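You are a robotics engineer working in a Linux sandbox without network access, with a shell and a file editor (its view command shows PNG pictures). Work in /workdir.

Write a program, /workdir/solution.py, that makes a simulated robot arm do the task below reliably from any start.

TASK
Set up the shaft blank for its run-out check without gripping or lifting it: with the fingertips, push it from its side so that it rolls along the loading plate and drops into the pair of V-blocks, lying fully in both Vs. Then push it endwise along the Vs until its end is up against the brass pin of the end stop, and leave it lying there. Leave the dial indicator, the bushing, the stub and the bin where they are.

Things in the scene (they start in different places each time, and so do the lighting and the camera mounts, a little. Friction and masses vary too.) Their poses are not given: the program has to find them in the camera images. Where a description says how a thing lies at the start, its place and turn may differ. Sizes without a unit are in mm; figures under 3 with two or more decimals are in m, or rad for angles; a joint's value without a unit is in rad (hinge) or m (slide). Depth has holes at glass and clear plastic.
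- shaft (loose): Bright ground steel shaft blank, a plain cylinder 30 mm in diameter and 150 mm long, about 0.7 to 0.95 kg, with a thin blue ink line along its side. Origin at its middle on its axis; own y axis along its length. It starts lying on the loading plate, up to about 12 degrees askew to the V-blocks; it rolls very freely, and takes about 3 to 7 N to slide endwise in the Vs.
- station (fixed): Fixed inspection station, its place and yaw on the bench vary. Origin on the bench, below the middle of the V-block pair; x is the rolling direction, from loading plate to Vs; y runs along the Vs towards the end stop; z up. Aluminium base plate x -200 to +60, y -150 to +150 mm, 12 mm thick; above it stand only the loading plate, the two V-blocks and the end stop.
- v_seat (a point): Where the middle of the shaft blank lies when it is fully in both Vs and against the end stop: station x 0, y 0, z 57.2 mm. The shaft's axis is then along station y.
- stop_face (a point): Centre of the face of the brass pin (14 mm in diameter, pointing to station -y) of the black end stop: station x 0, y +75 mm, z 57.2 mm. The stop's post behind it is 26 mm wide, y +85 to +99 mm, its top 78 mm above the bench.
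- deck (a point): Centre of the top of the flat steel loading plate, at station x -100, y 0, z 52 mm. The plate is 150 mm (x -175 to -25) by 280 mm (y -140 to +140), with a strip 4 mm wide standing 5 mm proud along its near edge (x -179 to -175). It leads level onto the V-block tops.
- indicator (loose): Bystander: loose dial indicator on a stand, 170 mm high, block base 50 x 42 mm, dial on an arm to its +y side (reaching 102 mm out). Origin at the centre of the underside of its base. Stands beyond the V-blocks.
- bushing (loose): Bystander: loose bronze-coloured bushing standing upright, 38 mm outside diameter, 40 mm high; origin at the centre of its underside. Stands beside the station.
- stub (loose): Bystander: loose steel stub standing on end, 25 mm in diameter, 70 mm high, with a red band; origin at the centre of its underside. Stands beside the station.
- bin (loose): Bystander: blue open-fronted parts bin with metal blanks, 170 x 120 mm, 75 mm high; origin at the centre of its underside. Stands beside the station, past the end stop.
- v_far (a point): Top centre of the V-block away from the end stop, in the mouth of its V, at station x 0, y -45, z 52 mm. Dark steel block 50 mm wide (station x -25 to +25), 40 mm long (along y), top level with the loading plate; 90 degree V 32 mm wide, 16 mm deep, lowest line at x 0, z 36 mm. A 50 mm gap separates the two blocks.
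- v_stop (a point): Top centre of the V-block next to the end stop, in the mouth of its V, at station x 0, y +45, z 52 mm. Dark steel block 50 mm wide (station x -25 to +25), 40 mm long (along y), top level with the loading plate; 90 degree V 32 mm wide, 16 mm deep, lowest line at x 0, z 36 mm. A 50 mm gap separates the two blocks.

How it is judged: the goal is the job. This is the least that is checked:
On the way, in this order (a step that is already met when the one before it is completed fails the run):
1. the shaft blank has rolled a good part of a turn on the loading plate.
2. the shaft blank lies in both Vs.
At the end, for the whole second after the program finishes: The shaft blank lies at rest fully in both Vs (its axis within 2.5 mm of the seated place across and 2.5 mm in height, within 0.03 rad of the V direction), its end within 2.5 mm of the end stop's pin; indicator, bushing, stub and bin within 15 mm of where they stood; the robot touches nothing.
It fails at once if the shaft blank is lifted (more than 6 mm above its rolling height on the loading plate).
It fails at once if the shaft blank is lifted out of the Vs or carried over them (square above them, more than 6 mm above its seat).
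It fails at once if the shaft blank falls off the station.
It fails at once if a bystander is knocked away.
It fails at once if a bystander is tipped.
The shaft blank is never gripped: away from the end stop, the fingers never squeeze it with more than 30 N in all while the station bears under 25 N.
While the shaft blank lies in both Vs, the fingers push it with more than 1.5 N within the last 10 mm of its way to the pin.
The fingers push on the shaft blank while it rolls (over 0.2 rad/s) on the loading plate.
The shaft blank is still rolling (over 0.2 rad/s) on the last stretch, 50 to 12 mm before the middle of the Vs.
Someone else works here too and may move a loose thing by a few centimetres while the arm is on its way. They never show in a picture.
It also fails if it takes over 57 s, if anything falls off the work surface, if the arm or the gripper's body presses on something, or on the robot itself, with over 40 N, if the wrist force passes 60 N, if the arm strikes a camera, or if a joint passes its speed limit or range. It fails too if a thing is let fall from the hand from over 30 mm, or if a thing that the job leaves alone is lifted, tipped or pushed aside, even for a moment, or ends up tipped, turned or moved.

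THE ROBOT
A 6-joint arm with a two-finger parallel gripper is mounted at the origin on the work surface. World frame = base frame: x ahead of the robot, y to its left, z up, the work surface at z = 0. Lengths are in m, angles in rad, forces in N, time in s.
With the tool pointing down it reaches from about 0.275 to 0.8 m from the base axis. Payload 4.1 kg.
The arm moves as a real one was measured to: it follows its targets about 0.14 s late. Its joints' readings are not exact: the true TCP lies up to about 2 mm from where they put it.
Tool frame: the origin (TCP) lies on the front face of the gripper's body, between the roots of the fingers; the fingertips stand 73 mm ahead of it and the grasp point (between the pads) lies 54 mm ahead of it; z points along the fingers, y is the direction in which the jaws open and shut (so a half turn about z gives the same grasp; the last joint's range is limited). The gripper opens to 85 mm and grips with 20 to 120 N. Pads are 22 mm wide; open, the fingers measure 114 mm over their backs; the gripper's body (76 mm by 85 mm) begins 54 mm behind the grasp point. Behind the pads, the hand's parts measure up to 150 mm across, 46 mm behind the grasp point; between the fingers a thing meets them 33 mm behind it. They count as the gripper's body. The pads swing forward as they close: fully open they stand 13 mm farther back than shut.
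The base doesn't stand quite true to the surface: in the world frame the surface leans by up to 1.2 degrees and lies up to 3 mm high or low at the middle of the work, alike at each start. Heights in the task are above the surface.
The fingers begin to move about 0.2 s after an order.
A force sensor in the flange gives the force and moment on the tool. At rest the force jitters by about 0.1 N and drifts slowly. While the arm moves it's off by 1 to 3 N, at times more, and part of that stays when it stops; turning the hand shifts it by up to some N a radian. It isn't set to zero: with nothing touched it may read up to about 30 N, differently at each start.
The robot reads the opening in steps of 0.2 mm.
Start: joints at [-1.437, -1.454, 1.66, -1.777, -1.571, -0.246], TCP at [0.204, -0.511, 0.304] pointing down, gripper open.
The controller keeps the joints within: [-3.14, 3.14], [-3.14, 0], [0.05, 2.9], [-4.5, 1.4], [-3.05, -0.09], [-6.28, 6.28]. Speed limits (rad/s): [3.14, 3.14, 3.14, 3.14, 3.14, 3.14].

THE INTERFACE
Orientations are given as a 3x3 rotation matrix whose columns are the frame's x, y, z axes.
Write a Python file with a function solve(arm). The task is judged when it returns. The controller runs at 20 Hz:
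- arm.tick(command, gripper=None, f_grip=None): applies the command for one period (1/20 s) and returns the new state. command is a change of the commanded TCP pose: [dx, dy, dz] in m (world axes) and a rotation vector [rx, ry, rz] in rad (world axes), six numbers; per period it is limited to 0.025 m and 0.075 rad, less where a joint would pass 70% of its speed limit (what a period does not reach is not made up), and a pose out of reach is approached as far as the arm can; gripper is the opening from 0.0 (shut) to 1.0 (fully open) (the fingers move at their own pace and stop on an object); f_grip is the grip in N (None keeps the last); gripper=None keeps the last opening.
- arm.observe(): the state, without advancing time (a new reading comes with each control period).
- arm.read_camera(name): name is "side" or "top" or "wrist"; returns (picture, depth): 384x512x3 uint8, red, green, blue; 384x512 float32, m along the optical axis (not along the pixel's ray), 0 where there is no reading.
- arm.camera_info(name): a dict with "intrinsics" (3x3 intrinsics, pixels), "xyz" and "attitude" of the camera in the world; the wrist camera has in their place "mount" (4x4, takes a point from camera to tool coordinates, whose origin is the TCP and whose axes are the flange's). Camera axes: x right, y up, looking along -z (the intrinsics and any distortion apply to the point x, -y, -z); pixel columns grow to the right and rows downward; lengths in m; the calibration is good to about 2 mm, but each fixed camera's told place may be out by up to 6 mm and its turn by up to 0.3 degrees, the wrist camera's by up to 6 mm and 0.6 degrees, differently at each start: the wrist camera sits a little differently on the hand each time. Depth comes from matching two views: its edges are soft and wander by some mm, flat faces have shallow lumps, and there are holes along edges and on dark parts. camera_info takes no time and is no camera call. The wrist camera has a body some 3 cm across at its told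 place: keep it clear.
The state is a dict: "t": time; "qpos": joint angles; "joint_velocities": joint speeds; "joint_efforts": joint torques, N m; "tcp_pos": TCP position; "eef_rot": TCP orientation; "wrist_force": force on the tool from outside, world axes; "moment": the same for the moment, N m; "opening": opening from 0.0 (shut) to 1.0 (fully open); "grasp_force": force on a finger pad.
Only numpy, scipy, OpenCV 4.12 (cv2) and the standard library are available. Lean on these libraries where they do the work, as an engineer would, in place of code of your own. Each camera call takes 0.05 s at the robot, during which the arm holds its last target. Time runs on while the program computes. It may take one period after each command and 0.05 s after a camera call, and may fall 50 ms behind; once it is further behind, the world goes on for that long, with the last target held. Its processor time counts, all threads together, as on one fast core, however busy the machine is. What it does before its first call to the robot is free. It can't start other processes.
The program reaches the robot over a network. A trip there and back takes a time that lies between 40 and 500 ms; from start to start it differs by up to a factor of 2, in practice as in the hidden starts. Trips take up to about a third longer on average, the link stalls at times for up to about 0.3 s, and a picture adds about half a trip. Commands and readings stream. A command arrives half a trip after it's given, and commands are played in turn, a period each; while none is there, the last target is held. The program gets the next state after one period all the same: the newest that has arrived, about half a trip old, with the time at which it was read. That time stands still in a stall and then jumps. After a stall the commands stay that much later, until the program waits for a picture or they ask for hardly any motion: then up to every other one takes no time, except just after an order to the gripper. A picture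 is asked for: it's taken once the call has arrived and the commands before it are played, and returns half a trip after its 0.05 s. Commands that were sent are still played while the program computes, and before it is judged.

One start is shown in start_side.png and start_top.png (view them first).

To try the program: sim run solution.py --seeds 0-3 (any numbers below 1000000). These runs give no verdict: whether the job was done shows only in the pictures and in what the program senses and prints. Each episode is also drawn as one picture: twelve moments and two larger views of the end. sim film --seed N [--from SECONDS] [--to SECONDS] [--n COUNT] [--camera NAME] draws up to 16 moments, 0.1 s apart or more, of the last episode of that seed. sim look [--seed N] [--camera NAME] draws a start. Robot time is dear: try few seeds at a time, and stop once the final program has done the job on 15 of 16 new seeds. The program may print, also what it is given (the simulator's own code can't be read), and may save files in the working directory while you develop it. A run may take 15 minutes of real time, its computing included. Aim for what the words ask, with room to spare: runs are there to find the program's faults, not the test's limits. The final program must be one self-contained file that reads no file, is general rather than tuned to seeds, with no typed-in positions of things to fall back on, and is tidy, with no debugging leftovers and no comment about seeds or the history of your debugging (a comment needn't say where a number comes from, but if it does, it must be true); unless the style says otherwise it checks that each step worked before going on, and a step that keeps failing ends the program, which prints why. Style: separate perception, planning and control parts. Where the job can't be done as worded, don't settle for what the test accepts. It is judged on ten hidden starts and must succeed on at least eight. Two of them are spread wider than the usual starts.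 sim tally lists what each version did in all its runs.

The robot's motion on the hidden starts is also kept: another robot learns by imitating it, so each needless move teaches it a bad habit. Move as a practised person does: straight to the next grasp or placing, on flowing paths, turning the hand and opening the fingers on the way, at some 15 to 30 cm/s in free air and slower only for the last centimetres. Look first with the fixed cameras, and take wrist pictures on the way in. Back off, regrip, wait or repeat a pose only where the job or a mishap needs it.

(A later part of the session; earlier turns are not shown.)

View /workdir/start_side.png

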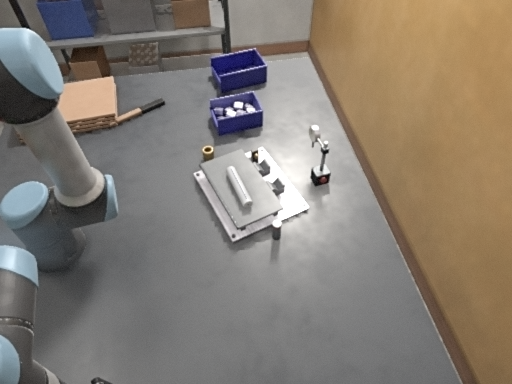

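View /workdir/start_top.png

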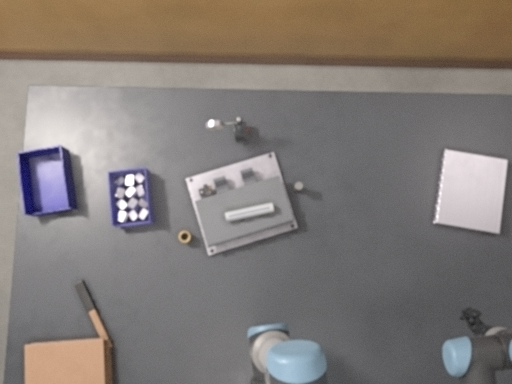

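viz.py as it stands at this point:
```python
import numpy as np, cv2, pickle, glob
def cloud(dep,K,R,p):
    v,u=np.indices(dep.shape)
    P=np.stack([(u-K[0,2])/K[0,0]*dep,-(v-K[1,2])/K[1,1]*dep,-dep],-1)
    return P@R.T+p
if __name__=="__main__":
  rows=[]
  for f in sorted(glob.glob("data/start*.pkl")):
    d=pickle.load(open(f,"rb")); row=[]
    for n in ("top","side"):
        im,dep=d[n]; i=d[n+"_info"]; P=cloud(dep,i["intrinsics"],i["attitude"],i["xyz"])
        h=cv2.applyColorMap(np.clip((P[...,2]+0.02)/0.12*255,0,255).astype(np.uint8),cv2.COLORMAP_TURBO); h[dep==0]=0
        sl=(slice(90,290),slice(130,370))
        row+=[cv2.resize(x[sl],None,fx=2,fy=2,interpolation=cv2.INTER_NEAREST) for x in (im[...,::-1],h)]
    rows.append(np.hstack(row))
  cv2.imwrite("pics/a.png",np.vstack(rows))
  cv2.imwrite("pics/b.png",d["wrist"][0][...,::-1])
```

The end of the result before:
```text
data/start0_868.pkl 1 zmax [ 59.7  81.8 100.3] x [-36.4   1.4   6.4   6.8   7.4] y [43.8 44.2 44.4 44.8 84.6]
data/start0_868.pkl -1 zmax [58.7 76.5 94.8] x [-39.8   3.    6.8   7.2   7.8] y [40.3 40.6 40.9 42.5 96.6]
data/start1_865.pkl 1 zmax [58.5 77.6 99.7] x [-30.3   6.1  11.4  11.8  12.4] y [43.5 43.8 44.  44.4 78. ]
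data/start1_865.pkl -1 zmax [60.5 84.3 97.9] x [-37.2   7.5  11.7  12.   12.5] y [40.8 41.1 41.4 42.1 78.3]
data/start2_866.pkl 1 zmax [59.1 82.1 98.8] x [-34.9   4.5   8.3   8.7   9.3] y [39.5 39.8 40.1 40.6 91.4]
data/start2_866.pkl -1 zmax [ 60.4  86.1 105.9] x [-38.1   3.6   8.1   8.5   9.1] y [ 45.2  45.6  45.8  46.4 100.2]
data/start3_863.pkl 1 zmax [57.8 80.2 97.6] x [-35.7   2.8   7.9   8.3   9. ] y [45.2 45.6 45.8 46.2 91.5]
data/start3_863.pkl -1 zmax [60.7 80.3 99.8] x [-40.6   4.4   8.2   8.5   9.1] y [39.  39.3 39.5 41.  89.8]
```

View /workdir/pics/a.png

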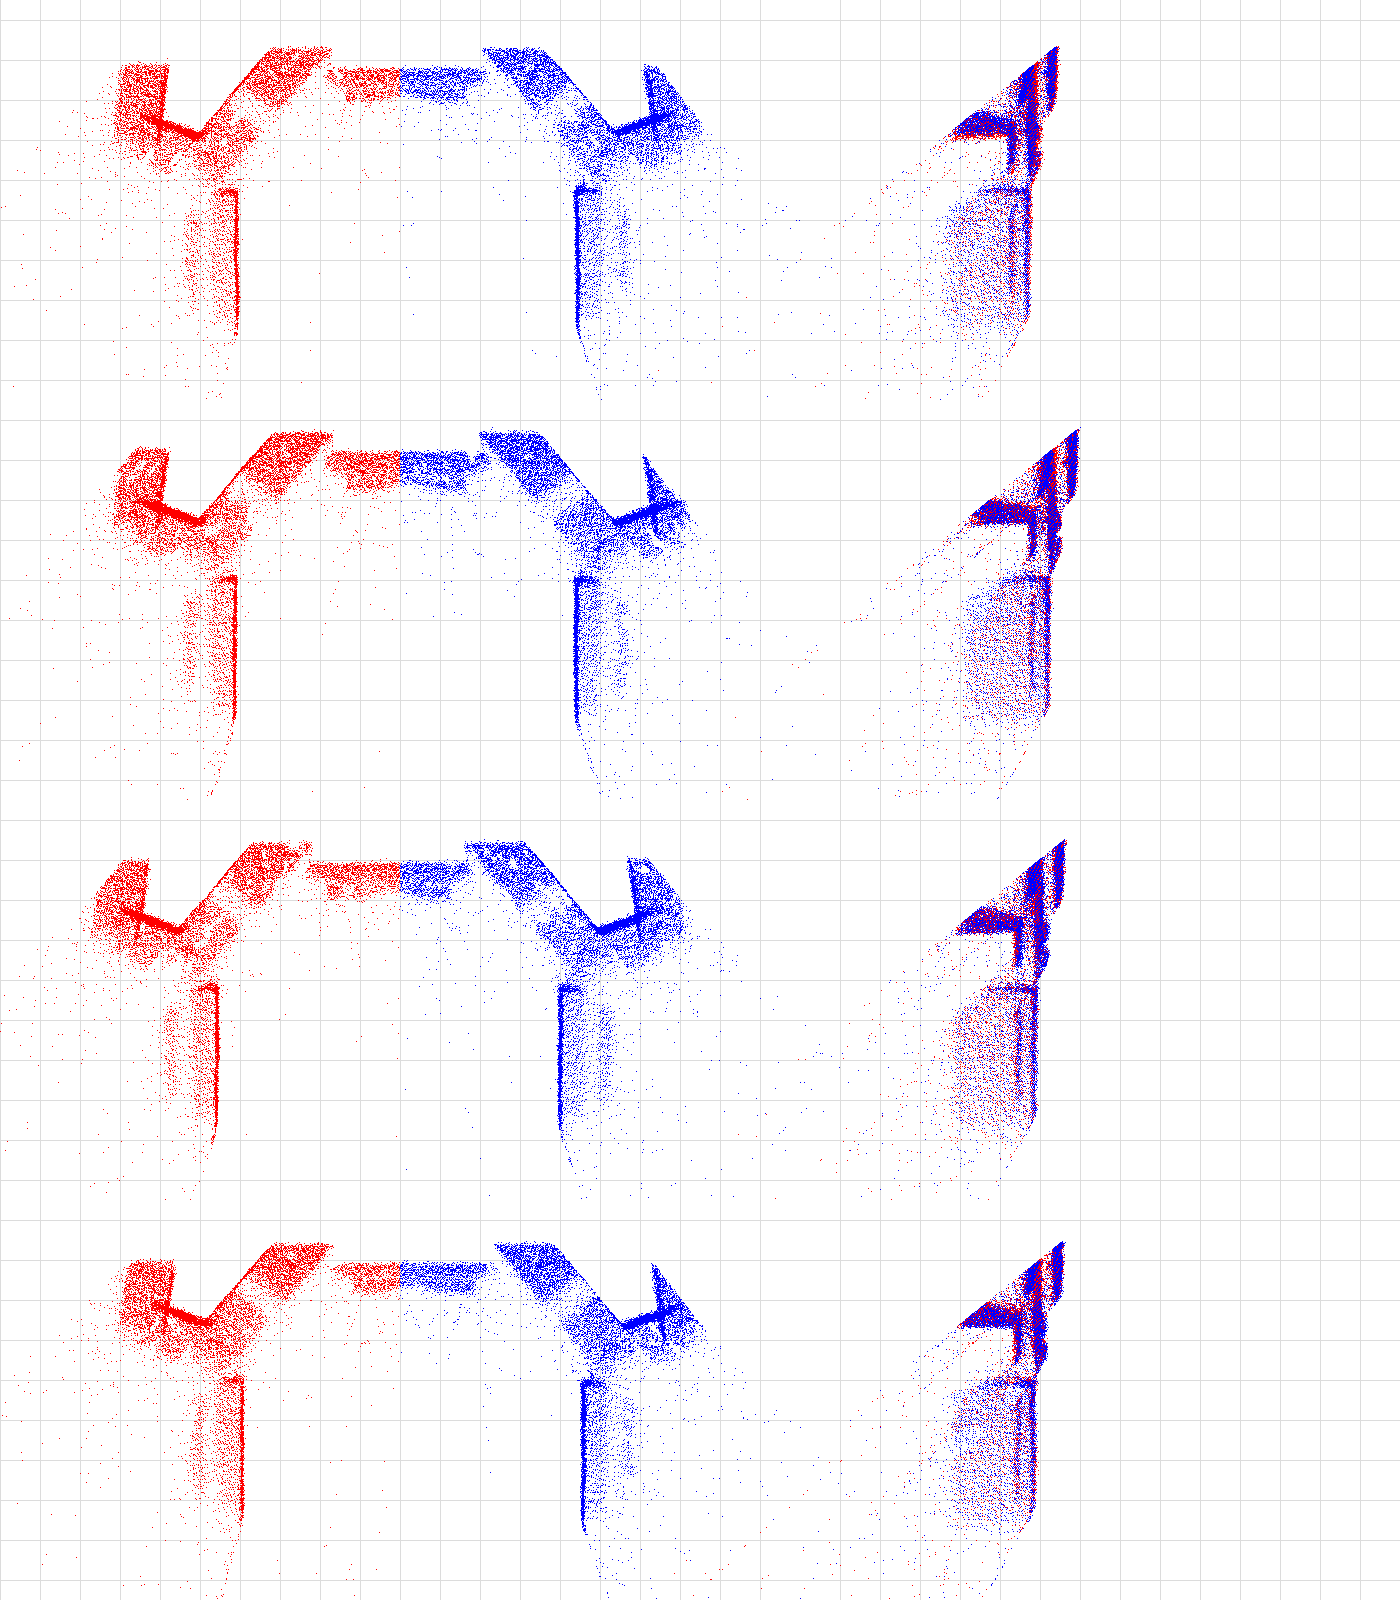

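```bash
cd /workdir; cat > proto.py <<'E'
import numpy as np, cv2, pickle, os, time
from scipy.spatial.transform import Rotation as Rot
np.set_printoptions(precision=4,suppress=True,linewidth=160)
TILT=0.0; V=0.05
def cloud(dep,K,R,p):
    v,u=np.nonzero(dep); z=dep[v,u]
    return np.stack([(u-K[0,2])/K[0,0]*z,-(v-K[1,2])/K[1,1]*z,-z],-1)@R.T+p
def coarse(P):
    P=P[np.hypot(P[:,0]-.55,P[:,1])<.4]; m=abs(P[:,2])<.03
    A=np.c_[P[:,:2],np.ones(len(P))]
    for t in (.015,.008,.005):
        c=np.linalg.lstsq(A[m][::5],P[m,2][::5],rcond=None)[0]; m=abs(A@c-P[:,2])<t
    h=P[:,2]-A@c
    g=np.zeros((250,250),np.uint8); ij=((P[:,:2]-[.05,-.5])/.004).astype(int)
    k=(h>.044)&(h<.09); g[ij[k,1],ij[k,0]]=1
    g=cv2.morphologyEx(g,cv2.MORPH_CLOSE,np.ones((3,3))); g=cv2.morphologyEx(g,cv2.MORPH_OPEN,cv2.getStructuringElement(2,(19,19)))
    cs=cv2.findContours(g,0,1)[0]; cn=max(cs,key=cv2.contourArea); (cx,cy),(w,hh),a=cv2.minAreaRect(cn)
    a=np.radians(a if w<hh else a+90); a=(a+np.pi/2)%np.pi-np.pi/2
    n=np.array([-c[0],-c[1],1]); n/=np.linalg.norm(n); x=np.array([np.cos(a),np.sin(a),0]); x-=n*(n@x); x/=np.linalg.norm(x)
    R=np.c_[x,np.cross(n,x),n]; o=(np.array([cx,cy])+.5)*.004+[.05,-.5]; o=np.r_[o,c@np.r_[o,1]]+.1*x
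    return R,o
def shaft(P,R,o):
    Q=(P-o)@R; d=Q[(abs(Q[:,0]+.1)<.06)&(abs(Q[:,1])<.13)&(abs(Q[:,2]-.052)<.012)]; dz=np.median(d[:,2])
    Q=Q[(abs(Q[:,0]+.1)<.075)&(abs(Q[:,1])<.14)&(Q[:,2]>dz+.02)&(Q[:,2]<dz+.036)]
    c=Q.mean(0); return c,np.arctan(-np.polyfit(Q[:,1],Q[:,0],1)[0]),dz
def solve(arm):
    log={"ticks":[],"pics":[]}
    def pic(n):
        im,dep=arm.read_camera(n); s=arm.observe(); i=arm.camera_info(n)
        log["pics"].append((n,im,dep,i,s))
        if n=="wrist":
            M=i["mount"]; return cloud(dep,i["intrinsics"],s["eef_rot"]@M[:3,:3],s["eef_rot"]@(M[:3,3]+off)+s["tcp_pos"])
        return cloud(dep,i["intrinsics"],i["attitude"],i["xyz"])
    off=np.zeros(3); s=arm.observe(); cur=[s["tcp_pos"].copy(),s["eef_rot"].copy()]
    T=(pic("wrist")-s["tcp_pos"])@s["eef_rot"]; T=T[(T[:,2]<.055)&(T[:,2]>.012)]
    a=T[T[:,2]>.03]; yl,yr=np.percentile(a[a[:,1]>.03,1],25),np.percentile(a[a[:,1]<-.03,1],75)
    off[1]=-(yl+yr)/2; off[0]=.011-np.percentile(a[:,0],85); T=T+off
    b=T[(abs(abs(T[:,1])-.046)<.002)&(T[:,0]<.007)&(T[:,0]>0)&(T[:,2]<.03)]; off[2]=.0225-np.median(b[:,2]); print("off",off,len(b))
    P=pic("top"); pic("side"); R,o=coarse(P); c,sk,dz=shaft(P,R,o); print("o",o,"yaw",np.degrees(np.arctan2(R[1,0],R[0,0])),c,np.degrees(sk),dz)
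    def go(tip,T,grip=None,tilt=TILT,lin=False,L=.06):
        Rt=R@Rot.from_euler("y",-tilt).as_matrix()@np.diag([1,-1,-1]); p=o+R@tip-Rt@[.011,0,L]
        p0,R0=cur; rv=Rot.from_matrix(Rt@R0.T).as_rotvec(); N=int(T*20); l=0
        for k in range(1,N+1):
            u=k/N; u=u if lin else u*u*(3-2*u)
            s=arm.tick(np.r_[(p-p0)*(u-l),rv*(u-l)],gripper=grip); l=u; log["ticks"].append(s)
        cur[:]=p,Rt
    def wait(n):
        for _ in range(n): log["ticks"].append(arm.tick(np.zeros(6)))
    go(np.array([c[0]-.04,c[1],.19]),3); wait(8); P=pic("wrist"); c,sk,dz=shaft(P,R,o); print(c,np.degrees(sk),dz)
    x0=c[0]-.015-.05*abs(np.tan(sk))-.008
    go(np.array([x0,c[1],.10]),1); wait(6); pic("wrist")
    z=dz+.007+.022*np.sin(TILT)
    go(np.array([x0,c[1],z]),1); wait(6); pic("wrist")
    go(np.array([-.024,c[1],z]),(-.024-x0)/V,lin=True); wait(20); pic("wrist"); pic("top"); pic("side")
    go(np.array([-.03,c[1],.10]),.6); go(np.array([.011,-.15,.1]),1.2,grip=0,L=.073,tilt=0); wait(8); pic("wrist")
    log["R"],log["o"]=R,o
    pickle.dump(log,open("data/p_%d_%d.pkl"%(round(o[0]*1000),round(o[1]*1000)),"wb"))
    f0=log["ticks"][110]["wrist_force"]
    for s in log["ticks"][110:200:3]: print("%.2f"%s["t"],(s["tcp_pos"]-o)@R,(s["wrist_force"]-f0)@R)
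E
sim run proto.py --seeds 0-1; ls pics data
```

```text
seed 0: ran (14.05 s)
  peaks (forces smoothed over 0.04 s; joint_speed as a share of its limit): {'wrist_N': 4.91, 'joint_speed': 0.26}
  printed:
    off [ 0.0027 -0.0031  0.0025] 98
    o [0.5859 0.0447 0.0005] yaw -27.46701948820128 [-0.0882 -0.0145  0.0784] 4.68793727003339 0.051322437802935
    [-0.0896 -0.0164  0.0788] 4.199695202657693 0.05161985066233876
    6.38 [-0.1272 -0.0163  0.1324] [0. 0. 0.]
    6.54 [-0.1272 -0.0163  0.124 ] [-0.6472 -0.9106  0.2526]
    6.69 [-0.1273 -0.0164  0.1198] [-0.0323  0.3116  0.3844]
    6.84 [-0.1272 -0.0164  0.1187] [-0.6847 -0.0351  0.2773]
    7.17 [-0.127  -0.0164  0.1186] [-1.2178  0.2588  0.7461]
    7.32 [-0.1221 -0.0163  0.1187] [-0.5375  0.1197  0.1175]
    7.47 [-0.1149 -0.0163  0.1186] [-1.1382 -0.0201  0.035 ]
    7.62 [-0.1073 -0.0163  0.1186] [-1.9012  0.0003  0.5496]
    7.77 [-0.0999 -0.0163  0.1186] [-2.7229  0.177   1.2532]
    7.92 [-0.0923 -0.0163  0.1186] [-2.6478  1.0305  1.5649]
    8.07 [-0.0846 -0.0163  0.1186] [-2.4151  0.3945  0.9045]
    8.21 [-0.0774 -0.0163  0.1186] [-2.8761 -0.0915  1.4116]
    8.37 [-0.0693 -0.0163  0.1186] [-1.7221 -1.1488  0.7717]
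    8.52 [-0.0616 -0.0163  0.1187] [-2.4781  0.2249  0.7976]
    8.66 [-0.0543 -0.0163  0.1186] [-1.0787 -1.1977  0.0236]
    8.81 [-0.0466 -0.0163  0.1186] [-0.494   0.0394 -0.3317]
    8.97 [-0.0386 -0.0164  0.1186] [-0.3677 -1.2623  0.8247]
    9.12 [-0.0355 -0.0164  0.1186] [-0.6906 -0.7039  0.0698]
    9.27 [-0.0351 -0.0164  0.1186] [-0.5646 -0.2402  0.2228]
    9.41 [-0.035  -0.0164  0.1186] [-0.8746 -0.2931  0.2132]
    9.57 [-0.035  -0.0164  0.1186] [-0.7573 -0.321   0.2973]
    9.72 [-0.035  -0.0163  0.1186] [-0.8327 -0.4008  0.1644]
    10.37 [-0.035  -0.0164  0.1186] [-0.96   -0.4423  0.2594]
    10.52 [-0.0351 -0.0164  0.1189] [-0.6443 -0.3602 -0.1714]
    10.68 [-0.036  -0.0164  0.1251] [ 0.2946 -0.0929  0.5727]
    10.82 [-0.0377 -0.0164  0.137 ] [-0.0024 -1.4128 -0.4389]
    10.97 [-0.0396 -0.0163  0.1508] [ 0.0053 -0.5422  0.3031]
    11.12 [-0.0406 -0.0166  0.1585] [-0.7512 -0.3411  0.09  ]
    11.28 [-0.0392 -0.0222  0.1604] [-1.1984  0.1145  0.0149]
    11.43 [-0.0349 -0.0361  0.1619] [-0.0423 -0.0824 -1.435 ]
seed 1: ran (14.55 s)
  peaks (forces smoothed over 0.04 s; joint_speed as a share of its limit): {'wrist_N': 7.28, 'joint_speed': 0.24}
  printed:
    off [0.0026 0.0028 0.0005] 85
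    o [0.6486 0.1663 0.0066] yaw 26.56365390518321 [-0.1102 -0.0291  0.0776] -3.8698602781453433 0.05170801924527424
    [-0.1047 -0.0407  0.0737] -3.4330621426981898 0.04603637171423926
    6.47 [-0.1417 -0.0407  0.1292] [0. 0. 0.]
    6.62 [-0.1417 -0.0407  0.1204] [-0.0381  0.3498 -0.0926]
    6.77 [-0.1418 -0.0407  0.1148] [-0.2991 -0.1959  0.5684]
    6.90 [-0.1417 -0.0407  0.1133] [-0.018   0.1232  0.3536]
    7.27 [-0.1417 -0.0407  0.113 ] [-0.0763 -0.0939  0.6246]
    7.42 [-0.1381 -0.0407  0.1131] [-0.6497 -0.1206  0.2912]
    7.55 [-0.1321 -0.041   0.1131] [-3.7155 -0.7161  2.3346]
    7.72 [-0.1236 -0.0408  0.1131] [-3.7875 -0.422   3.4543]
    7.87 [-0.116  -0.0408  0.1131] [-2.3309  0.2289  1.3589]
    8.02 [-0.1084 -0.0408  0.1131] [-1.6239  0.5689  2.0923]
    8.17 [-0.1007 -0.0408  0.1131] [-1.5401 -0.3708  1.3103]
    8.32 [-0.0931 -0.0408  0.1131] [-2.5139 -0.0566  1.382 ]
    8.46 [-0.0859 -0.0408  0.1131] [-1.7358 -0.0342  1.0227]
    8.62 [-0.0779 -0.0408  0.1131] [-1.472   0.4726  0.7761]
    8.77 [-0.0702 -0.0408  0.1131] [-1.5014 -0.3216  1.3434]
    8.91 [-0.063  -0.0408  0.1131] [-2.7493  0.0186  0.6451]
    9.07 [-0.055  -0.0408  0.1131] [-1.6767 -0.0763  1.2149]
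    9.21 [-0.0478 -0.0408  0.1131] [-2.0283 -0.1533  2.4626]
    9.37 [-0.0397 -0.0408  0.1131] [-0.407  -0.4288  0.4654]
    9.51 [-0.0358 -0.0407  0.113 ] [-0.2948 -0.1023  0.1555]
    9.67 [-0.0351 -0.0407  0.113 ] [-0.1925  0.0299  0.3142]
    9.81 [-0.035  -0.0407  0.113 ] [-0.2733 -0.0337  0.4621]
    9.97 [-0.035  -0.0407  0.113 ] [-0.3554  0.0444  0.4452]
    10.12 [-0.035  -0.0407  0.113 ] [-0.3537  0.0076  0.1858]
    10.85 [-0.035  -0.0407  0.113 ] [-0.3667  0.1422  0.4168]
    11.00 [-0.0351 -0.0407  0.1132] [-0.4265 -0.2982  0.1321]
    11.15 [-0.0359 -0.0407  0.1189] [ 0.2184 -0.2243 -0.9901]
    11.30 [-0.0376 -0.0407  0.133 ] [-0.2165  1.0293  0.1119]
    11.44 [-0.0394 -0.0408  0.148 ] [-0.8173 -0.822  -0.221 ]
    11.60 [-0.0406 -0.0409  0.1581] [-0.5691  0.6952  0.3849]
seed 0 drawn, picture: /workdir/pics/film_6_0.png
seed 1 drawn, picture: /workdir/pics/film_6_1.png
2 run
data:
p_586_45.pkl
p_649_166.pkl
start0_868.pkl
start1_865.pkl
start2_866.pkl
start3_863.pkl

pics:
a.png
b.png
film_6_0.png
film_6_1.png
```

```bash
cd /workdir; cat > show.py <<'E'
import numpy as np, cv2, pickle, sys
rows=[]
for f in sys.argv[1:]:
    d=pickle.load(open(f,"rb")); w=[p for p in d["pics"] if p[0]=="wrist"][1:]
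    w=w[:1]+w[-4:][-3:] if len(w)>4 else w
    ims=[p[1][...,::-1] for p in w]; ims+=[np.zeros_like(ims[0])]*(4-len(ims))
    rows.append(np.hstack(ims))
    ds=[]
    for n,im,dep,i,s in w:
        from viz import cloud
        M=i["mount"]; P=cloud(dep,i["intrinsics"],s["eef_rot"]@M[:3,:3],s["eef_rot"]@M[:3,3]+s["tcp_pos"])
        h=cv2.applyColorMap(np.clip((P[...,2]+0.01)/0.1*255,0,255).astype(np.uint8),cv2.COLORMAP_TURBO); h[dep==0]=0; ds.append(h)
    ds+=[np.zeros_like(ims[0])]*(4-len(ds)); rows.append(np.hstack(ds))
cv2.imwrite("pics/a.png",np.vstack(rows))
E
python3 show.py data/p_*
```

View /workdir/pics/a.png

View /workdir/pics/film_6_1.png

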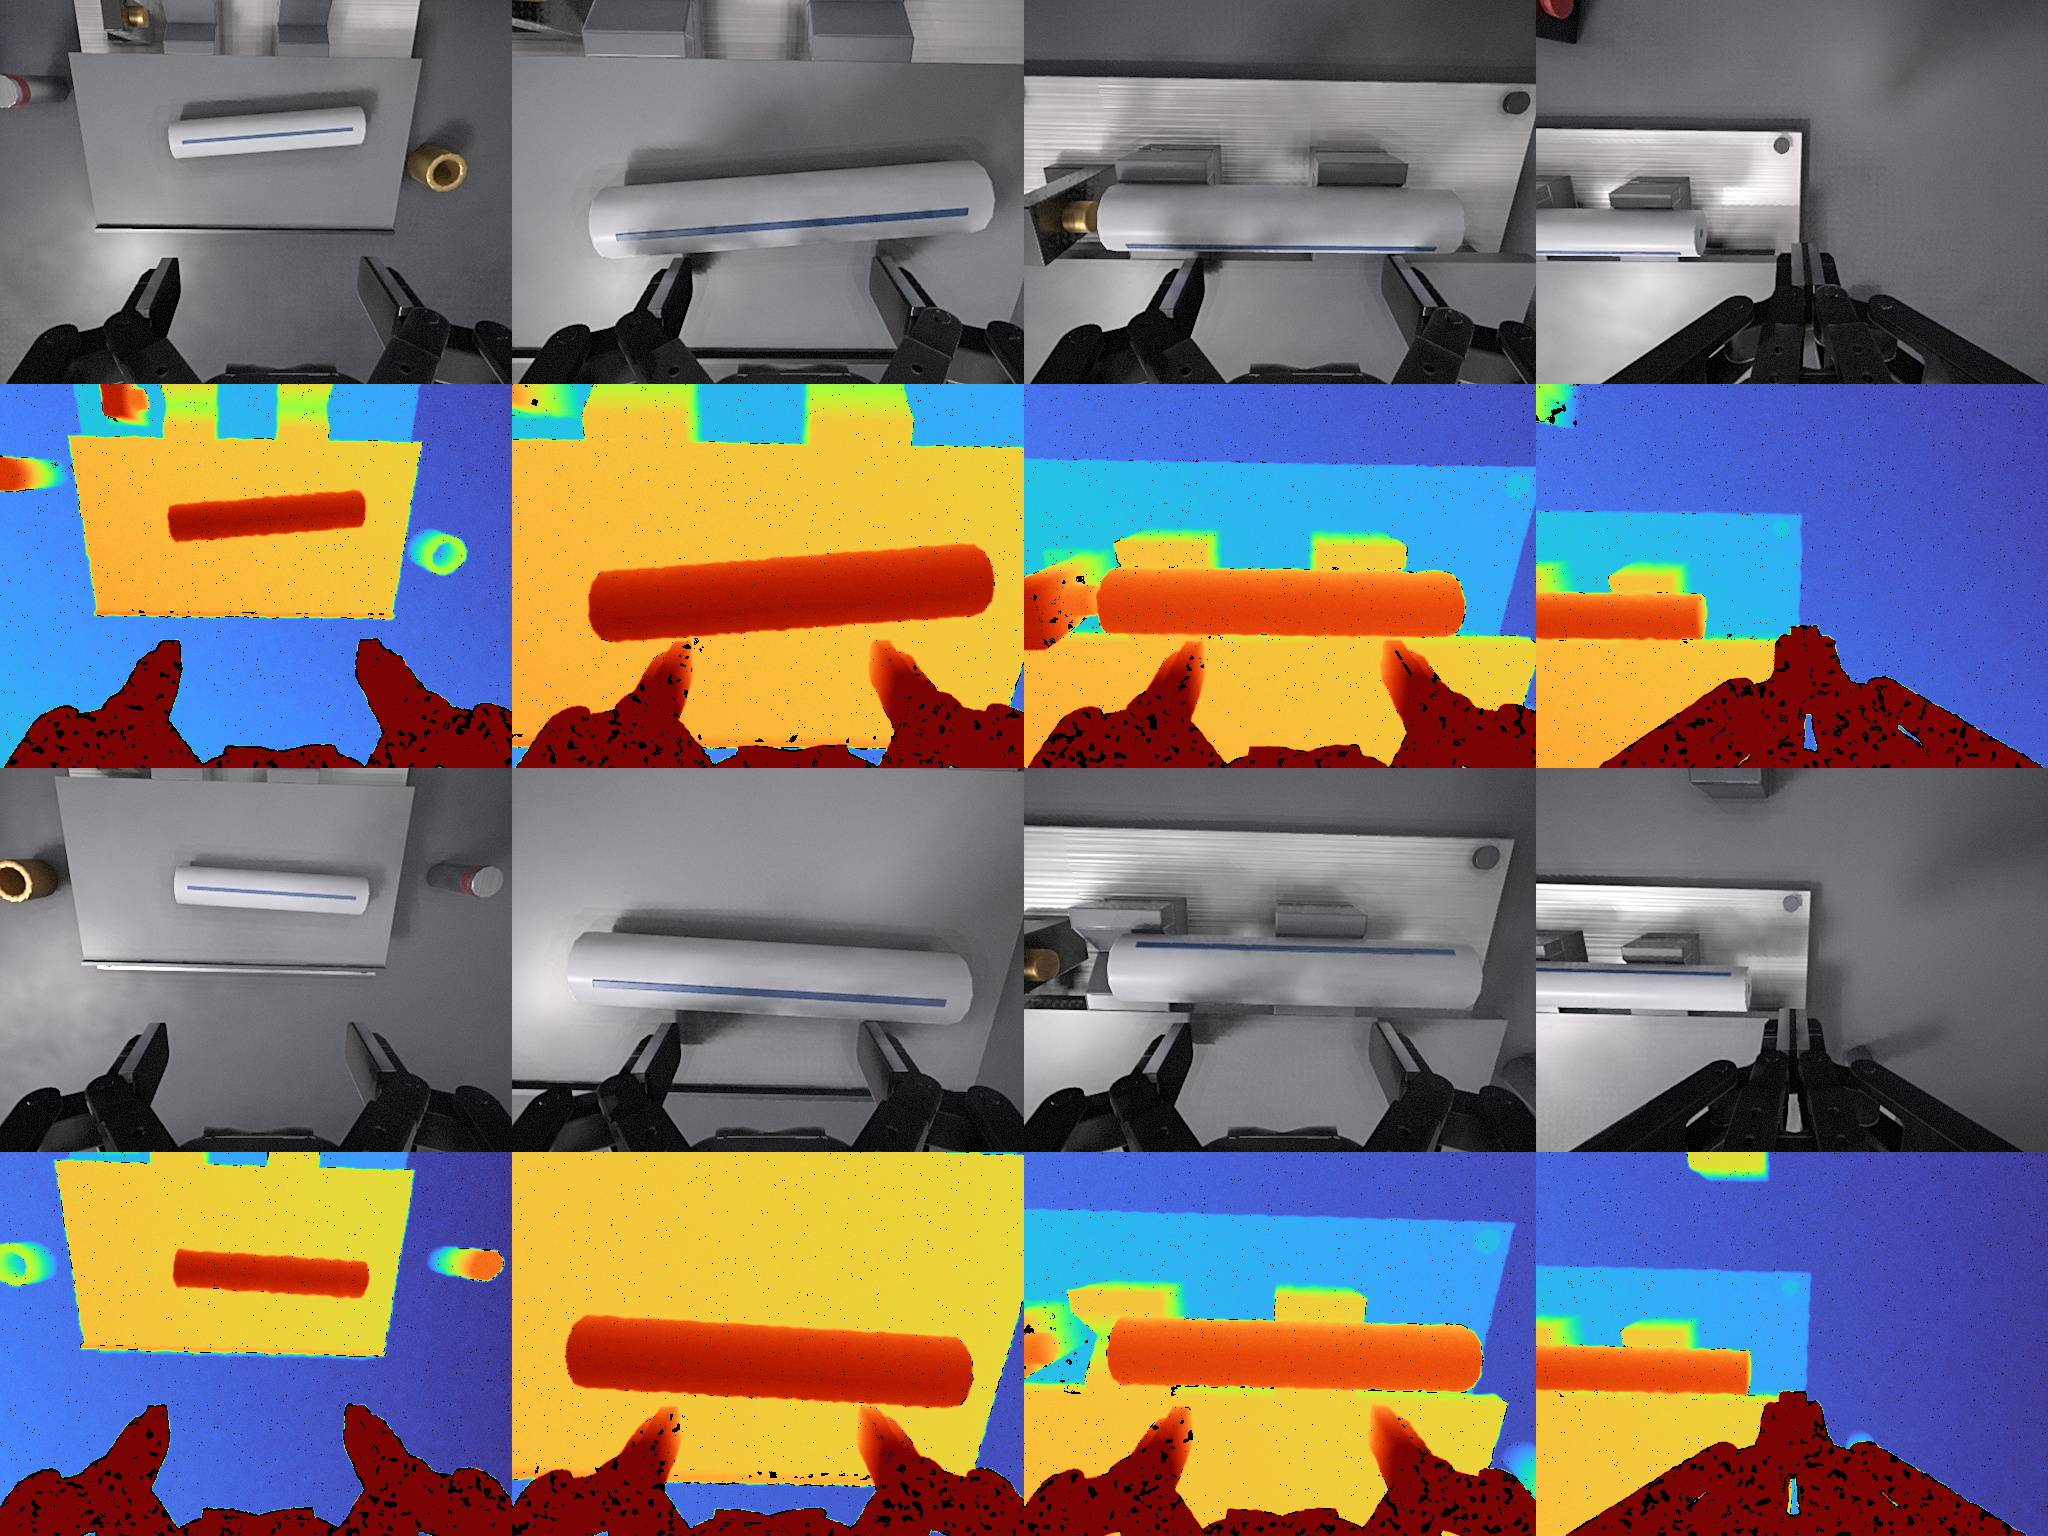

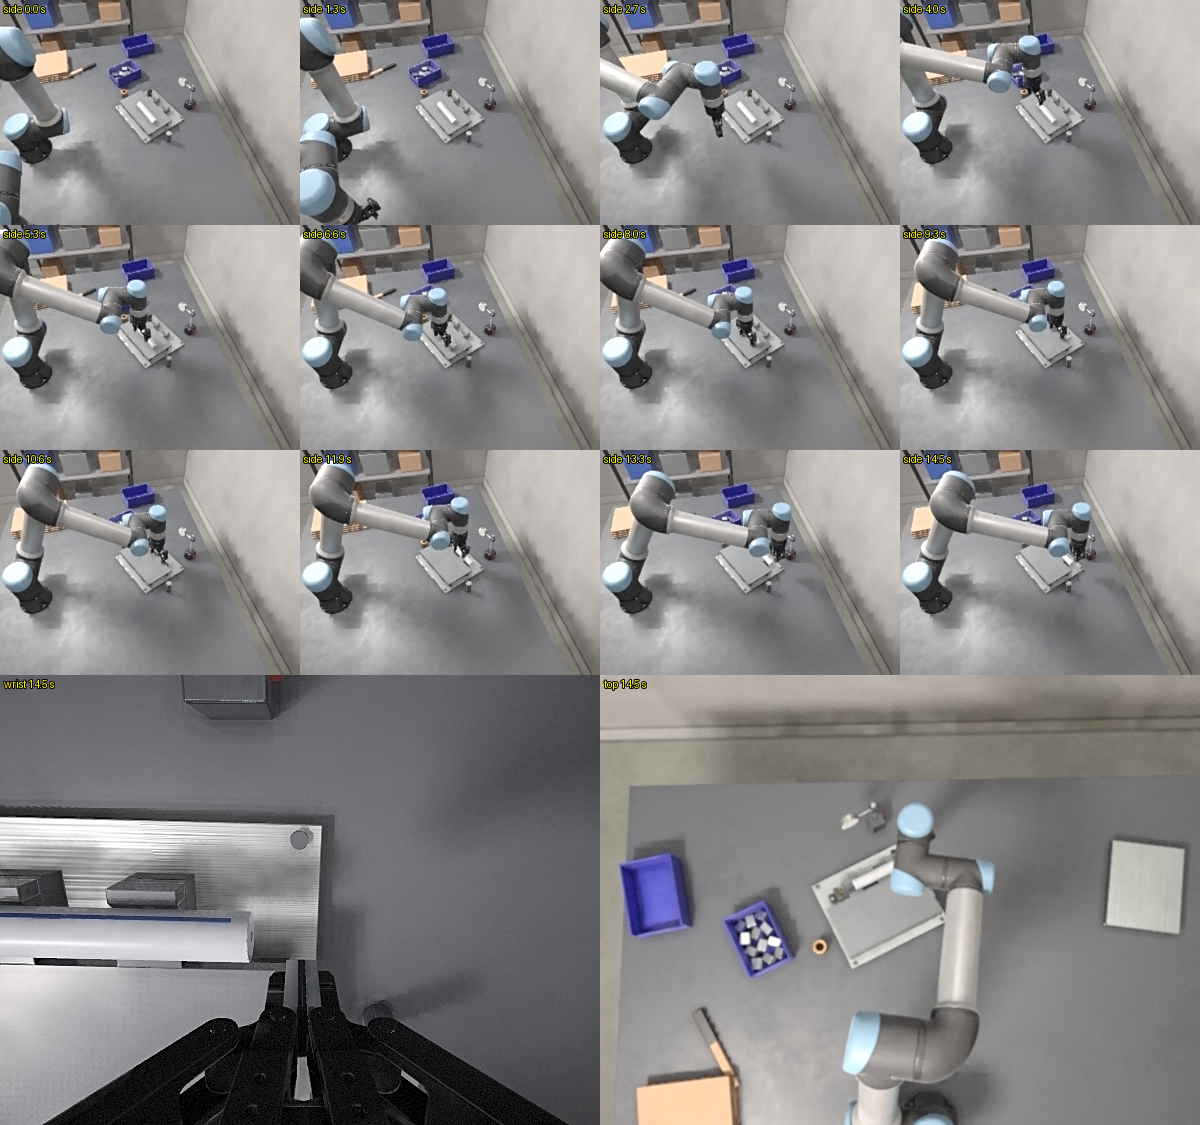

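```bash
cd /workdir; sim film --seed 0 --from 7.3 --to 9.3 --n 16 --camera wrist; sim film --seed 1 --from 7.3 --to 9.6 --n 16 --camera wrist
```

```text
picture: /workdir/pics/part_0_0.png
picture: /workdir/pics/part_1_1.png
```

View /workdir/pics/part_0_0.png

View /workdir/pics/part_1_1.png

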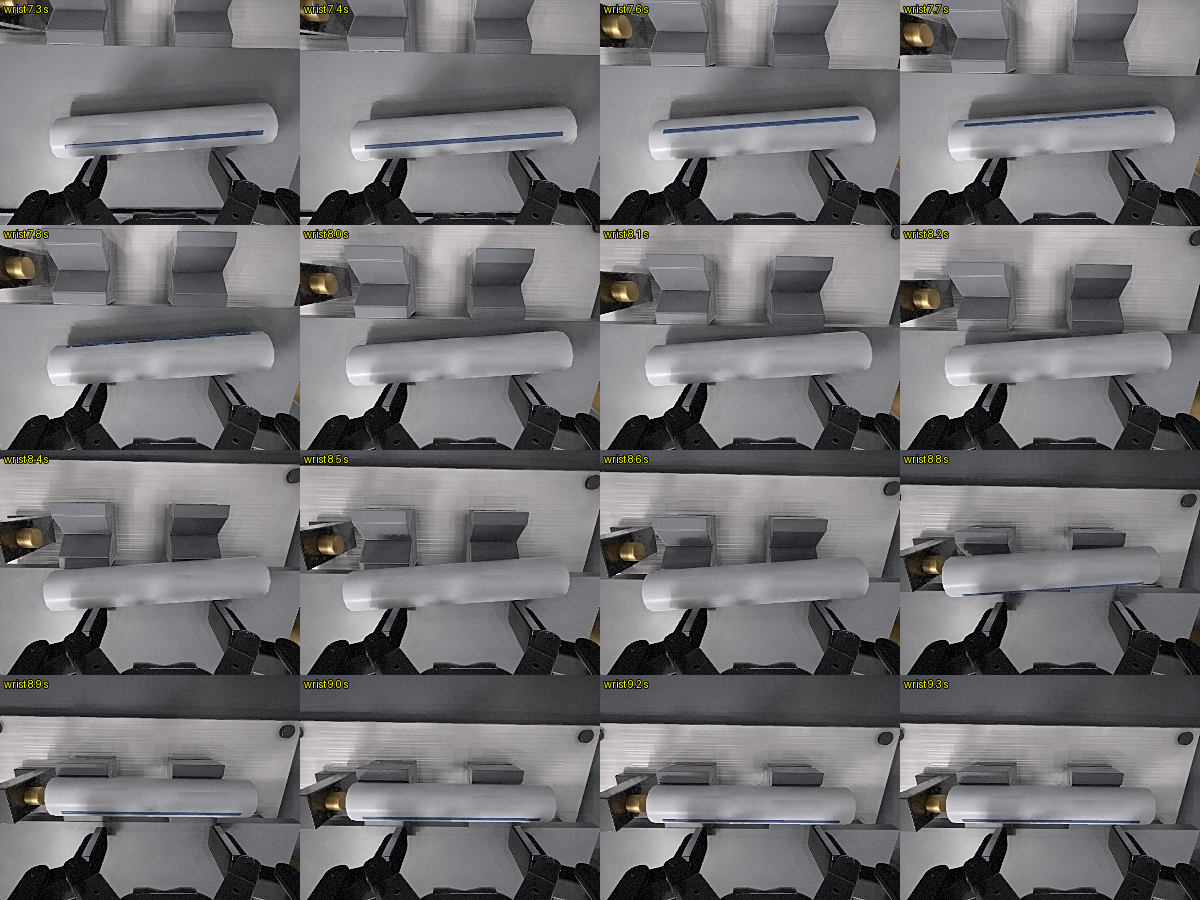

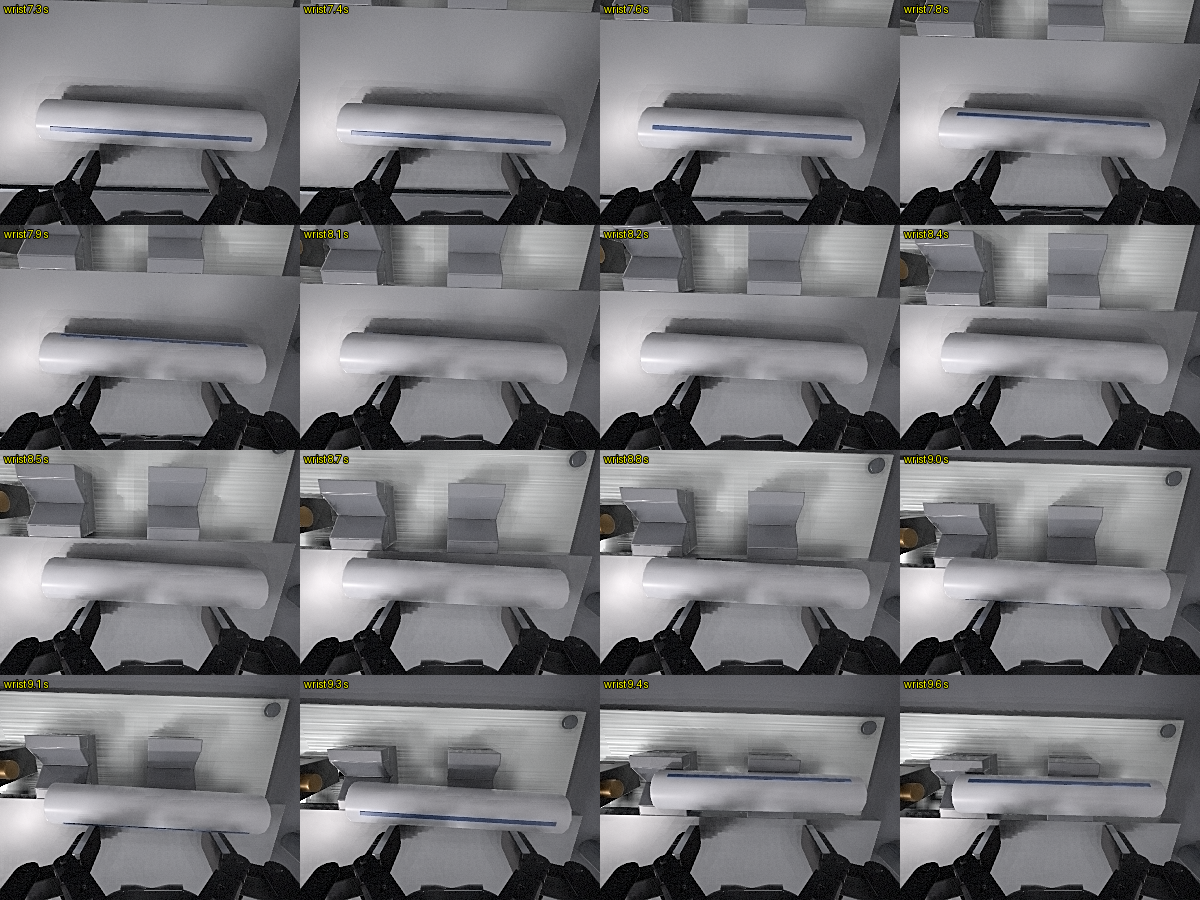

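```bash
cd /workdir; cat > probe2.py <<'E'
import numpy as np, pickle
def solve(arm):
    d={"s":arm.observe()}
    for n in ("side","top","wrist"):
        d[n]=arm.read_camera(n); d[n+"_info"]=arm.camera_info(n)
    k="%d"%(d["top_info"]["xyz"][0]*1e6); print(k, arm.observe()["t"])
    pickle.dump(d,open("data/start_%s.pkl"%k,"wb"))
E
sim run probe2.py --seeds 4-23 | grep -A0 -E "^seed|^    [0-9]" | paste - - 
cat > perc.py <<'E'
from dataclasses import dataclass
import cv2
import numpy as np
from scipy import ndimage
from scipy.optimize import least_squares
from scipy.spatial.transform import Rotation

SHAFT_RADIUS = 0.015
SHAFT_HALF = 0.075
DECK_TOP = 0.052
SEAT_Z = 0.0572

@dataclass
class Frame:
    rot: np.ndarray
    pos: np.ndarray
    def to_world(self, p): return np.asarray(p) @ self.rot.T + self.pos
    def to_local(self, p): return (np.asarray(p) - self.pos) @ self.rot

def back_project(depth, intrinsics, camera, stride=1):
    rows, cols = np.nonzero(depth[::stride, ::stride])
    rows, cols = rows * stride, cols * stride
    z = depth[rows, cols]
    x = (cols - intrinsics[0, 2]) / intrinsics[0, 0] * z
    y = (rows - intrinsics[1, 2]) / intrinsics[1, 1] * z
    return camera.to_world(np.column_stack([x, -y, -z]))

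class StationModel:
    CELL = 0.001
    CORNER = np.array([-0.2305, -0.1805, -0.0205])
    def __init__(self):
        x, y, z = np.ogrid[-230.5:91, -180.5:181, -20.5:101]
        def box(x0, x1, y0, y1, z0, z1):
            return (x > x0) & (x < x1) & (y > y0) & (y < y1) & (z > z0) & (z < z1)
        solid = box(-200, 60, -150, 150, 0, 12) | (z < 0)
        solid |= box(-175, -25, -140, 140, 42, 52) | box(-179, -175, -140, 140, 42, 57)
        solid |= (box(-25, 25, 25, 65, 0, 52) | box(-25, 25, -65, -25, 0, 52)) & (z < 36 + abs(x))
        solid |= box(-13, 13, 85, 99, 0, 78) | (box(-7, 7, 75, 85, 0, 78) & (np.hypot(x, z - 57.2) < 7))
        edt = ndimage.distance_transform_edt
        self.field = (np.where(solid, 0.5 - edt(solid), edt(~solid) - 0.5) * self.CELL).astype(np.float32)
        self.normals = np.stack(np.gradient(ndimage.gaussian_filter(self.field, 1.0), self.CELL), -1)
    def distance(self, p):
        return ndimage.map_coordinates(self.field, ((p - self.CORNER) / self.CELL).T, order=1, cval=1.0)
    def normal(self, p):
        i = np.clip(np.rint((p - self.CORNER) / self.CELL).astype(int), 0, np.array(self.field.shape) - 1)
        return self.normals[tuple(i.T)]
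    def fit(self, cloud, frame, scales):
        for scale in scales:
            p = frame.to_local(cloud)
            d = self.distance(p); n = self.normal(p)
            w = np.clip(1 - (d / scale) ** 2, 0, None)
            J = np.hstack([n, np.cross(p, n)]) * w[:, None]
            step = np.linalg.solve(J.T @ J + np.diag([1,1,1,.01,.01,.01]), J.T @ (d * w))
            frame = Frame(frame.rot @ Rotation.from_rotvec(step[3:]).as_matrix(), frame.to_world(step[:3]))
        return frame

def find_bench(cloud):
    A = np.column_stack([cloud[:, :2], np.ones(len(cloud))])
    plane = np.zeros(3)
    for band in (0.03, 0.012, 0.006, 0.005):
        near = np.abs(A @ plane - cloud[:, 2]) < band
        plane = np.linalg.lstsq(A[near], cloud[near, 2], rcond=None)[0]
    up = np.array([-plane[0], -plane[1], 1.0])
    rot = Rotation.align_vectors([up/np.linalg.norm(up)], [[0, 0, 1]])[0].as_matrix()
    return Frame(rot, np.array([0, 0, plane[2]]))

def find_station(cloud, model):
    cloud = cloud[np.hypot(cloud[:, 0], cloud[:, 1]) < 1.0]
    bench = find_bench(cloud[::8])
    p = bench.to_local(cloud)
    cell = 0.005
    raised = p[(p[:, 2] > 0.042) & (p[:, 2] < 0.09)]
    mask = np.zeros((410, 410), np.uint8)
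    mask[tuple(np.rint(raised[:, 1::-1] / cell + 205).astype(int).T)] = 1
    mask = cv2.morphologyEx(mask, cv2.MORPH_CLOSE, np.ones((2, 2), np.uint8))
    mask = cv2.morphologyEx(mask, cv2.MORPH_OPEN, cv2.getStructuringElement(cv2.MORPH_ELLIPSE, (15, 15)))
    best=(0,None)
    for c in cv2.findContours(mask, cv2.RETR_EXTERNAL, cv2.CHAIN_APPROX_SIMPLE)[0]:
        centre, size, angle = cv2.minAreaRect(c)
        if not np.allclose(np.sort(size) * cell, (0.155, 0.28), atol=0.045): continue
        yaw = np.radians(angle if size[0] < size[1] else angle + 90)
        mid = bench.to_world(np.r_[(np.array(centre) - 205) * cell, 0])
        near = cloud[np.linalg.norm(cloud - mid, axis=1) < 0.24][::3]
        for turn in (yaw, yaw + np.pi):
            rot = bench.rot @ Rotation.from_euler("z", turn).as_matrix()
            f = model.fit(near, Frame(rot, mid + 0.1 * rot[:, 0]), [0.015] * 4+[.008]*4)
            q = f.to_local(near); q=q[(abs(q[:,0]+.07)<.13)&(abs(q[:,1])<.15)]
            score = np.mean(abs(model.distance(q)) < 0.005)
            print("   cand",round(score,2),end="")
            if score>best[0]: best=(score,f)
    return best[1]

def find_shaft(p):
    p = p[(p[:, 0] > -0.19) & (p[:, 0] < 0.03) & (abs(p[:, 1]) < 0.15) & (p[:, 2] > 0.064) & (p[:, 2] < 0.09)]
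    p=p[p[:,0]<-.025]
    c=np.median(p,0); k=np.polyfit(p[:,1],p[:,0],1)
    def res(v):
        return np.hypot((p[:,0]-v[0]-v[1]*p[:,1])/np.hypot(1,v[1]), p[:,2]-v[2])-SHAFT_RADIUS
    r=least_squares(res,[k[1],k[0],.067],loss="cauchy",f_scale=.002); v=r.x
    q=p[abs(r.fun)<.004]; y0,y1=np.percentile(q[:,1],[1,99]); y=(y0+y1)/2
    return np.array([v[0]+v[1]*y,y,v[2]]),-np.arctan(v[1]),y1-y0
E
cat > t3.py <<'E'
import pickle,glob,time
from perc import *
np.set_printoptions(precision=1,suppress=True,linewidth=160)
t=time.time();m=StationModel();print(time.time()-t)
for f in sorted(glob.glob("data/start*.pkl")):
    d=pickle.load(open(f,"rb")); C={}
    for n in("top","side"):
        i=d[n+"_info"]; C[n]=back_project(d[n][1],i["intrinsics"],Frame(i["attitude"],i["xyz"]))
    t=time.time(); st=find_station(C["top"],m); print("  %.2fs"%(time.time()-t))
    for n in C:
        P=C[n]; P=P[np.linalg.norm(P-st.to_world([-.07,0,0]),axis=1)<.22]
        s=m.fit(P,st,[.015]*5+[.008]*5+[.005]*5); c,sk,L=find_shaft(s.to_local(P))
        Q=s.to_local(C[n]); I=Q[(Q[:,2]>.1)&(Q[:,2]<.2)&(Q[:,0]>0)&(Q[:,0]<.35)&(abs(Q[:,1])<.3)]
        print(f[10:17],n.ljust(4),s.pos*1e3,"yaw %.1f"%np.degrees(np.arctan2(s.rot[1,0],s.rot[0,0])),"shaft",c*1e3,"sk %.1f L %.0f LAND %.0f"%(np.degrees(sk),L*1e3,(c[1]-c[0]*np.tan(sk))*1e3),"ind",np.percentile(I[:,0],2).round(3),I[:,1].min().round(3),I[:,1].max().round(3))
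E
python3 t3.py
```

```text
seed 4: ran (1.89 s)	--
    376674 0.5417	seed 5: ran (2.02 s)
--	    385480 0.675
seed 6: ran (1.92 s)	--
    412663 0.5833	seed 7: ran (1.95 s)
--	    372269 0.6
seed 8: ran (1.9 s)	--
    407515 0.55	seed 9: ran (1.74 s)
--	    385994 0.4167
seed 10: ran (1.82 s)	--
    412476 0.4833	seed 11: ran (1.91 s)
--	    382634 0.5417
seed 12: ran (1.72 s)	--
    395130 0.3917	seed 13: ran (1.74 s)
--	    409930 0.4167
seed 14: ran (1.8 s)	--
    406728 0.4583	seed 15: ran (1.79 s)
--	    383052 0.4583
seed 16: ran (1.72 s)	--
    386518 0.375	seed 17: ran (1.81 s)
--	    413531 0.475
seed 18: ran (1.74 s)	--
    396270 0.4167	seed 19: ran (1.92 s)
--	    409158 0.5833
seed 20: ran (1.83 s)	--
    408014 0.4917	seed 21: ran (1.8 s)
--	    407357 0.4667
seed 22: ran (1.81 s)	--
    379925 0.475	seed 23: ran (1.81 s)
--	    398437 0.475
3.496756076812744
   cand 0.64   cand 0.55   cand 0.62   cand 0.76  0.09s
0_868.p top  [696.2 -72.3   5.6] yaw -24.1 shaft [-93.3 -24.4  65.2] sk -9.5 L 138 LAND -40 ind 0.131 -0.021 0.09
0_868.p side [696.7 -63.8  -3.8] yaw -23.4 shaft [-94.  -22.7  65.8] sk -10.4 L 144 LAND -40 ind 0.134 -0.026 0.108
   cand 0.7   cand 0.53   cand 0.75   cand 0.59  0.09s
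1_865.p top  [600.6 -97.9   3.3] yaw 5.8 shaft [-117.1  -25.9   64.6] sk -8.4 L 146 LAND -43 ind 0.142 -0.096 0.009
1_865.p side [603.1 -90.9  -2.6] yaw 4.4 shaft [-116.1  -33.1   66. ] sk -7.4 L 145 LAND -48 ind 0.14 -0.095 0.023
   cand 0.77   cand 0.62  0.04s
2_866.p top  [648.6 165.8   6.7] yaw 26.2 shaft [-109.5  -26.4   62.5] sk -3.3 L 144 LAND -33 ind 0.133 -0.108 0.002
2_866.p side [657.  149.7   2.3] yaw 25.5 shaft [-106.9  -30.    66.9] sk -2.3 L 145 LAND -34 ind 0.128 -0.105 0.041
   cand 0.63   cand 0.78  0.04s
3_863.p top  [583.4  46.8   0. ] yaw -27.7 shaft [-83.8 -18.2  64.7] sk 6.9 L 139 LAND -8 ind 0.14 0.015 0.118
3_863.p side [577.   48.2  -0.4] yaw -28.2 shaft [-82.8 -16.6  66.9] sk 4.6 L 149 LAND -10 ind 0.139 0.011 0.15
   cand 0.52   cand 0.67   cand 0.61   cand 0.78  0.06s
_372269 top  [610.8 116.5   3.8] yaw -15.6 shaft [-108.4  -16.8   63.8] sk 6.8 L 144 LAND -4 ind 0.145 -0.047 0.065
_372269 side [606.4 121.8   4.1] yaw -15.6 shaft [-105.8  -20.6   66.4] sk 9.3 L 144 LAND -3 ind 0.149 -0.051 0.098
   cand 0.49   cand 0.65   cand 0.61   cand 0.75  0.07s
_376674 top  [618.    3.4  -4.3] yaw -23.7 shaft [-97.1 -35.6  64.9] sk -9.5 L 145 LAND -52 ind 0.144 -0.041 0.064
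_376674 side [617.8   3.1   1.1] yaw -24.3 shaft [-93.7 -31.   64.7] sk -6.3 L 149 LAND -41 ind 0.149 -0.041 0.085
   cand 0.78   cand 0.61  0.04s
_379925 top  [571.1 -15.4   0.4] yaw 9.2 shaft [-101.4  -12.6   63.1] sk 5.0 L 142 LAND -4 ind 0.124 -0.036 0.065
_379925 side [570.3 -11.1   2.4] yaw 8.5 shaft [-100.3  -17.4   66.8] sk 8.2 L 147 LAND -3 ind 0.122 -0.039 0.108
   cand 0.59   cand 0.51   cand 0.59   cand 0.76  0.06s
_382634 top  [596.5 -65.8   0.4] yaw -26.4 shaft [-115.3  -14.1   65. ] sk -10.7 L 142 LAND -36 ind 0.148 -0.029 0.075
_382634 side [604.4 -65.1   6.2] yaw -26.8 shaft [-114.7  -19.    66.2] sk -7.7 L 143 LAND -35 ind 0.152 -0.028 0.11
   cand 0.71   cand 0.56   cand 0.59   cand 0.74  0.09s
_383052 top  [548.8 176.6   2.9] yaw -26.5 shaft [-99.  -42.   64.5] sk -3.4 L 147 LAND -48 ind 0.112 0.02 0.121
_383052 side [547.6 174.2   2.3] yaw -26.3 shaft [-94.3 -41.1  65.4] sk -1.9 L 143 LAND -44 ind 0.116 0.017 0.171
   cand 0.62   cand 0.77  0.05s
_385480 top  [542.5  55.8   1.5] yaw -12.9 shaft [-115.8  -31.3   64.1] sk -9.9 L 140 LAND -52 ind 0.126 0.027 0.13
_385480 side [542.5  57.3   4.1] yaw -12.5 shaft [-118.9  -31.6   65.1] sk -10.4 L 150 LAND -53 ind 0.127 0.021 0.14
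   cand 0.76   cand 0.61  0.05s
_385994 top  [652.2 -72.8  -4.4] yaw 16.4 shaft [-91.5 -12.8  63.8] sk 6.5 L 140 LAND -2 ind 0.121 -0.057 0.05
_385994 side [641.5 -67.1  -3.8] yaw 16.2 shaft [-88.7 -16.7  65.6] sk 9.7 L 145 LAND -2 ind 0.125 -0.052 0.062
   cand 0.62   cand 0.78  0.05s
_386518 top  [572.8  36.5   3.1] yaw -8.5 shaft [-93.6 -38.8  64.3] sk 5.6 L 143 LAND -30 ind 0.113 -0.005 0.103
_386518 side [577.4  38.3   3.3] yaw -8.8 shaft [-92.  -44.8  66.1] sk 9.0 L 145 LAND -30 ind 0.113 -0.006 0.126
   cand 0.51   cand 0.63   cand 0.61   cand 0.76  0.08s
_395130 top  [569.3  78.   -1.8] yaw -18.4 shaft [-105.6  -33.9   64.4] sk -10.6 L 137 LAND -54 ind 0.142 0.005 0.115
_395130 side [559.2  78.4   4.4] yaw -18.2 shaft [-102.6  -34.2   66.1] sk -7.4 L 150 LAND -47 ind 0.152 0.002 0.115
   cand 0.63   cand 0.77   cand 0.63   cand 0.77  0.09s
Traceback (most recent call last):
  File "/workdir/t3.py", line 14, in <module>
    print(f[10:17],n.ljust(4),s.pos*1e3,"yaw %.1f"%np.degrees(np.arctan2(s.rot[1,0],s.rot[0,0])),"shaft",c*1e3,"sk %.1f L %.0f LAND %.0f"%(np.degrees(sk),L*1e3,(c[1]-c[0]*np.tan(sk))*1e3),"ind",np.percentile(I[:,0],2).round(3),I[:,1].min().round(3),I[:,1].max().round(3))
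                                                                                                                                                                                                  ~~~~~~~~~~~~~^^^^^^^^^^
IndexError: index -1 is out of bounds for axis 0 with size 0
```

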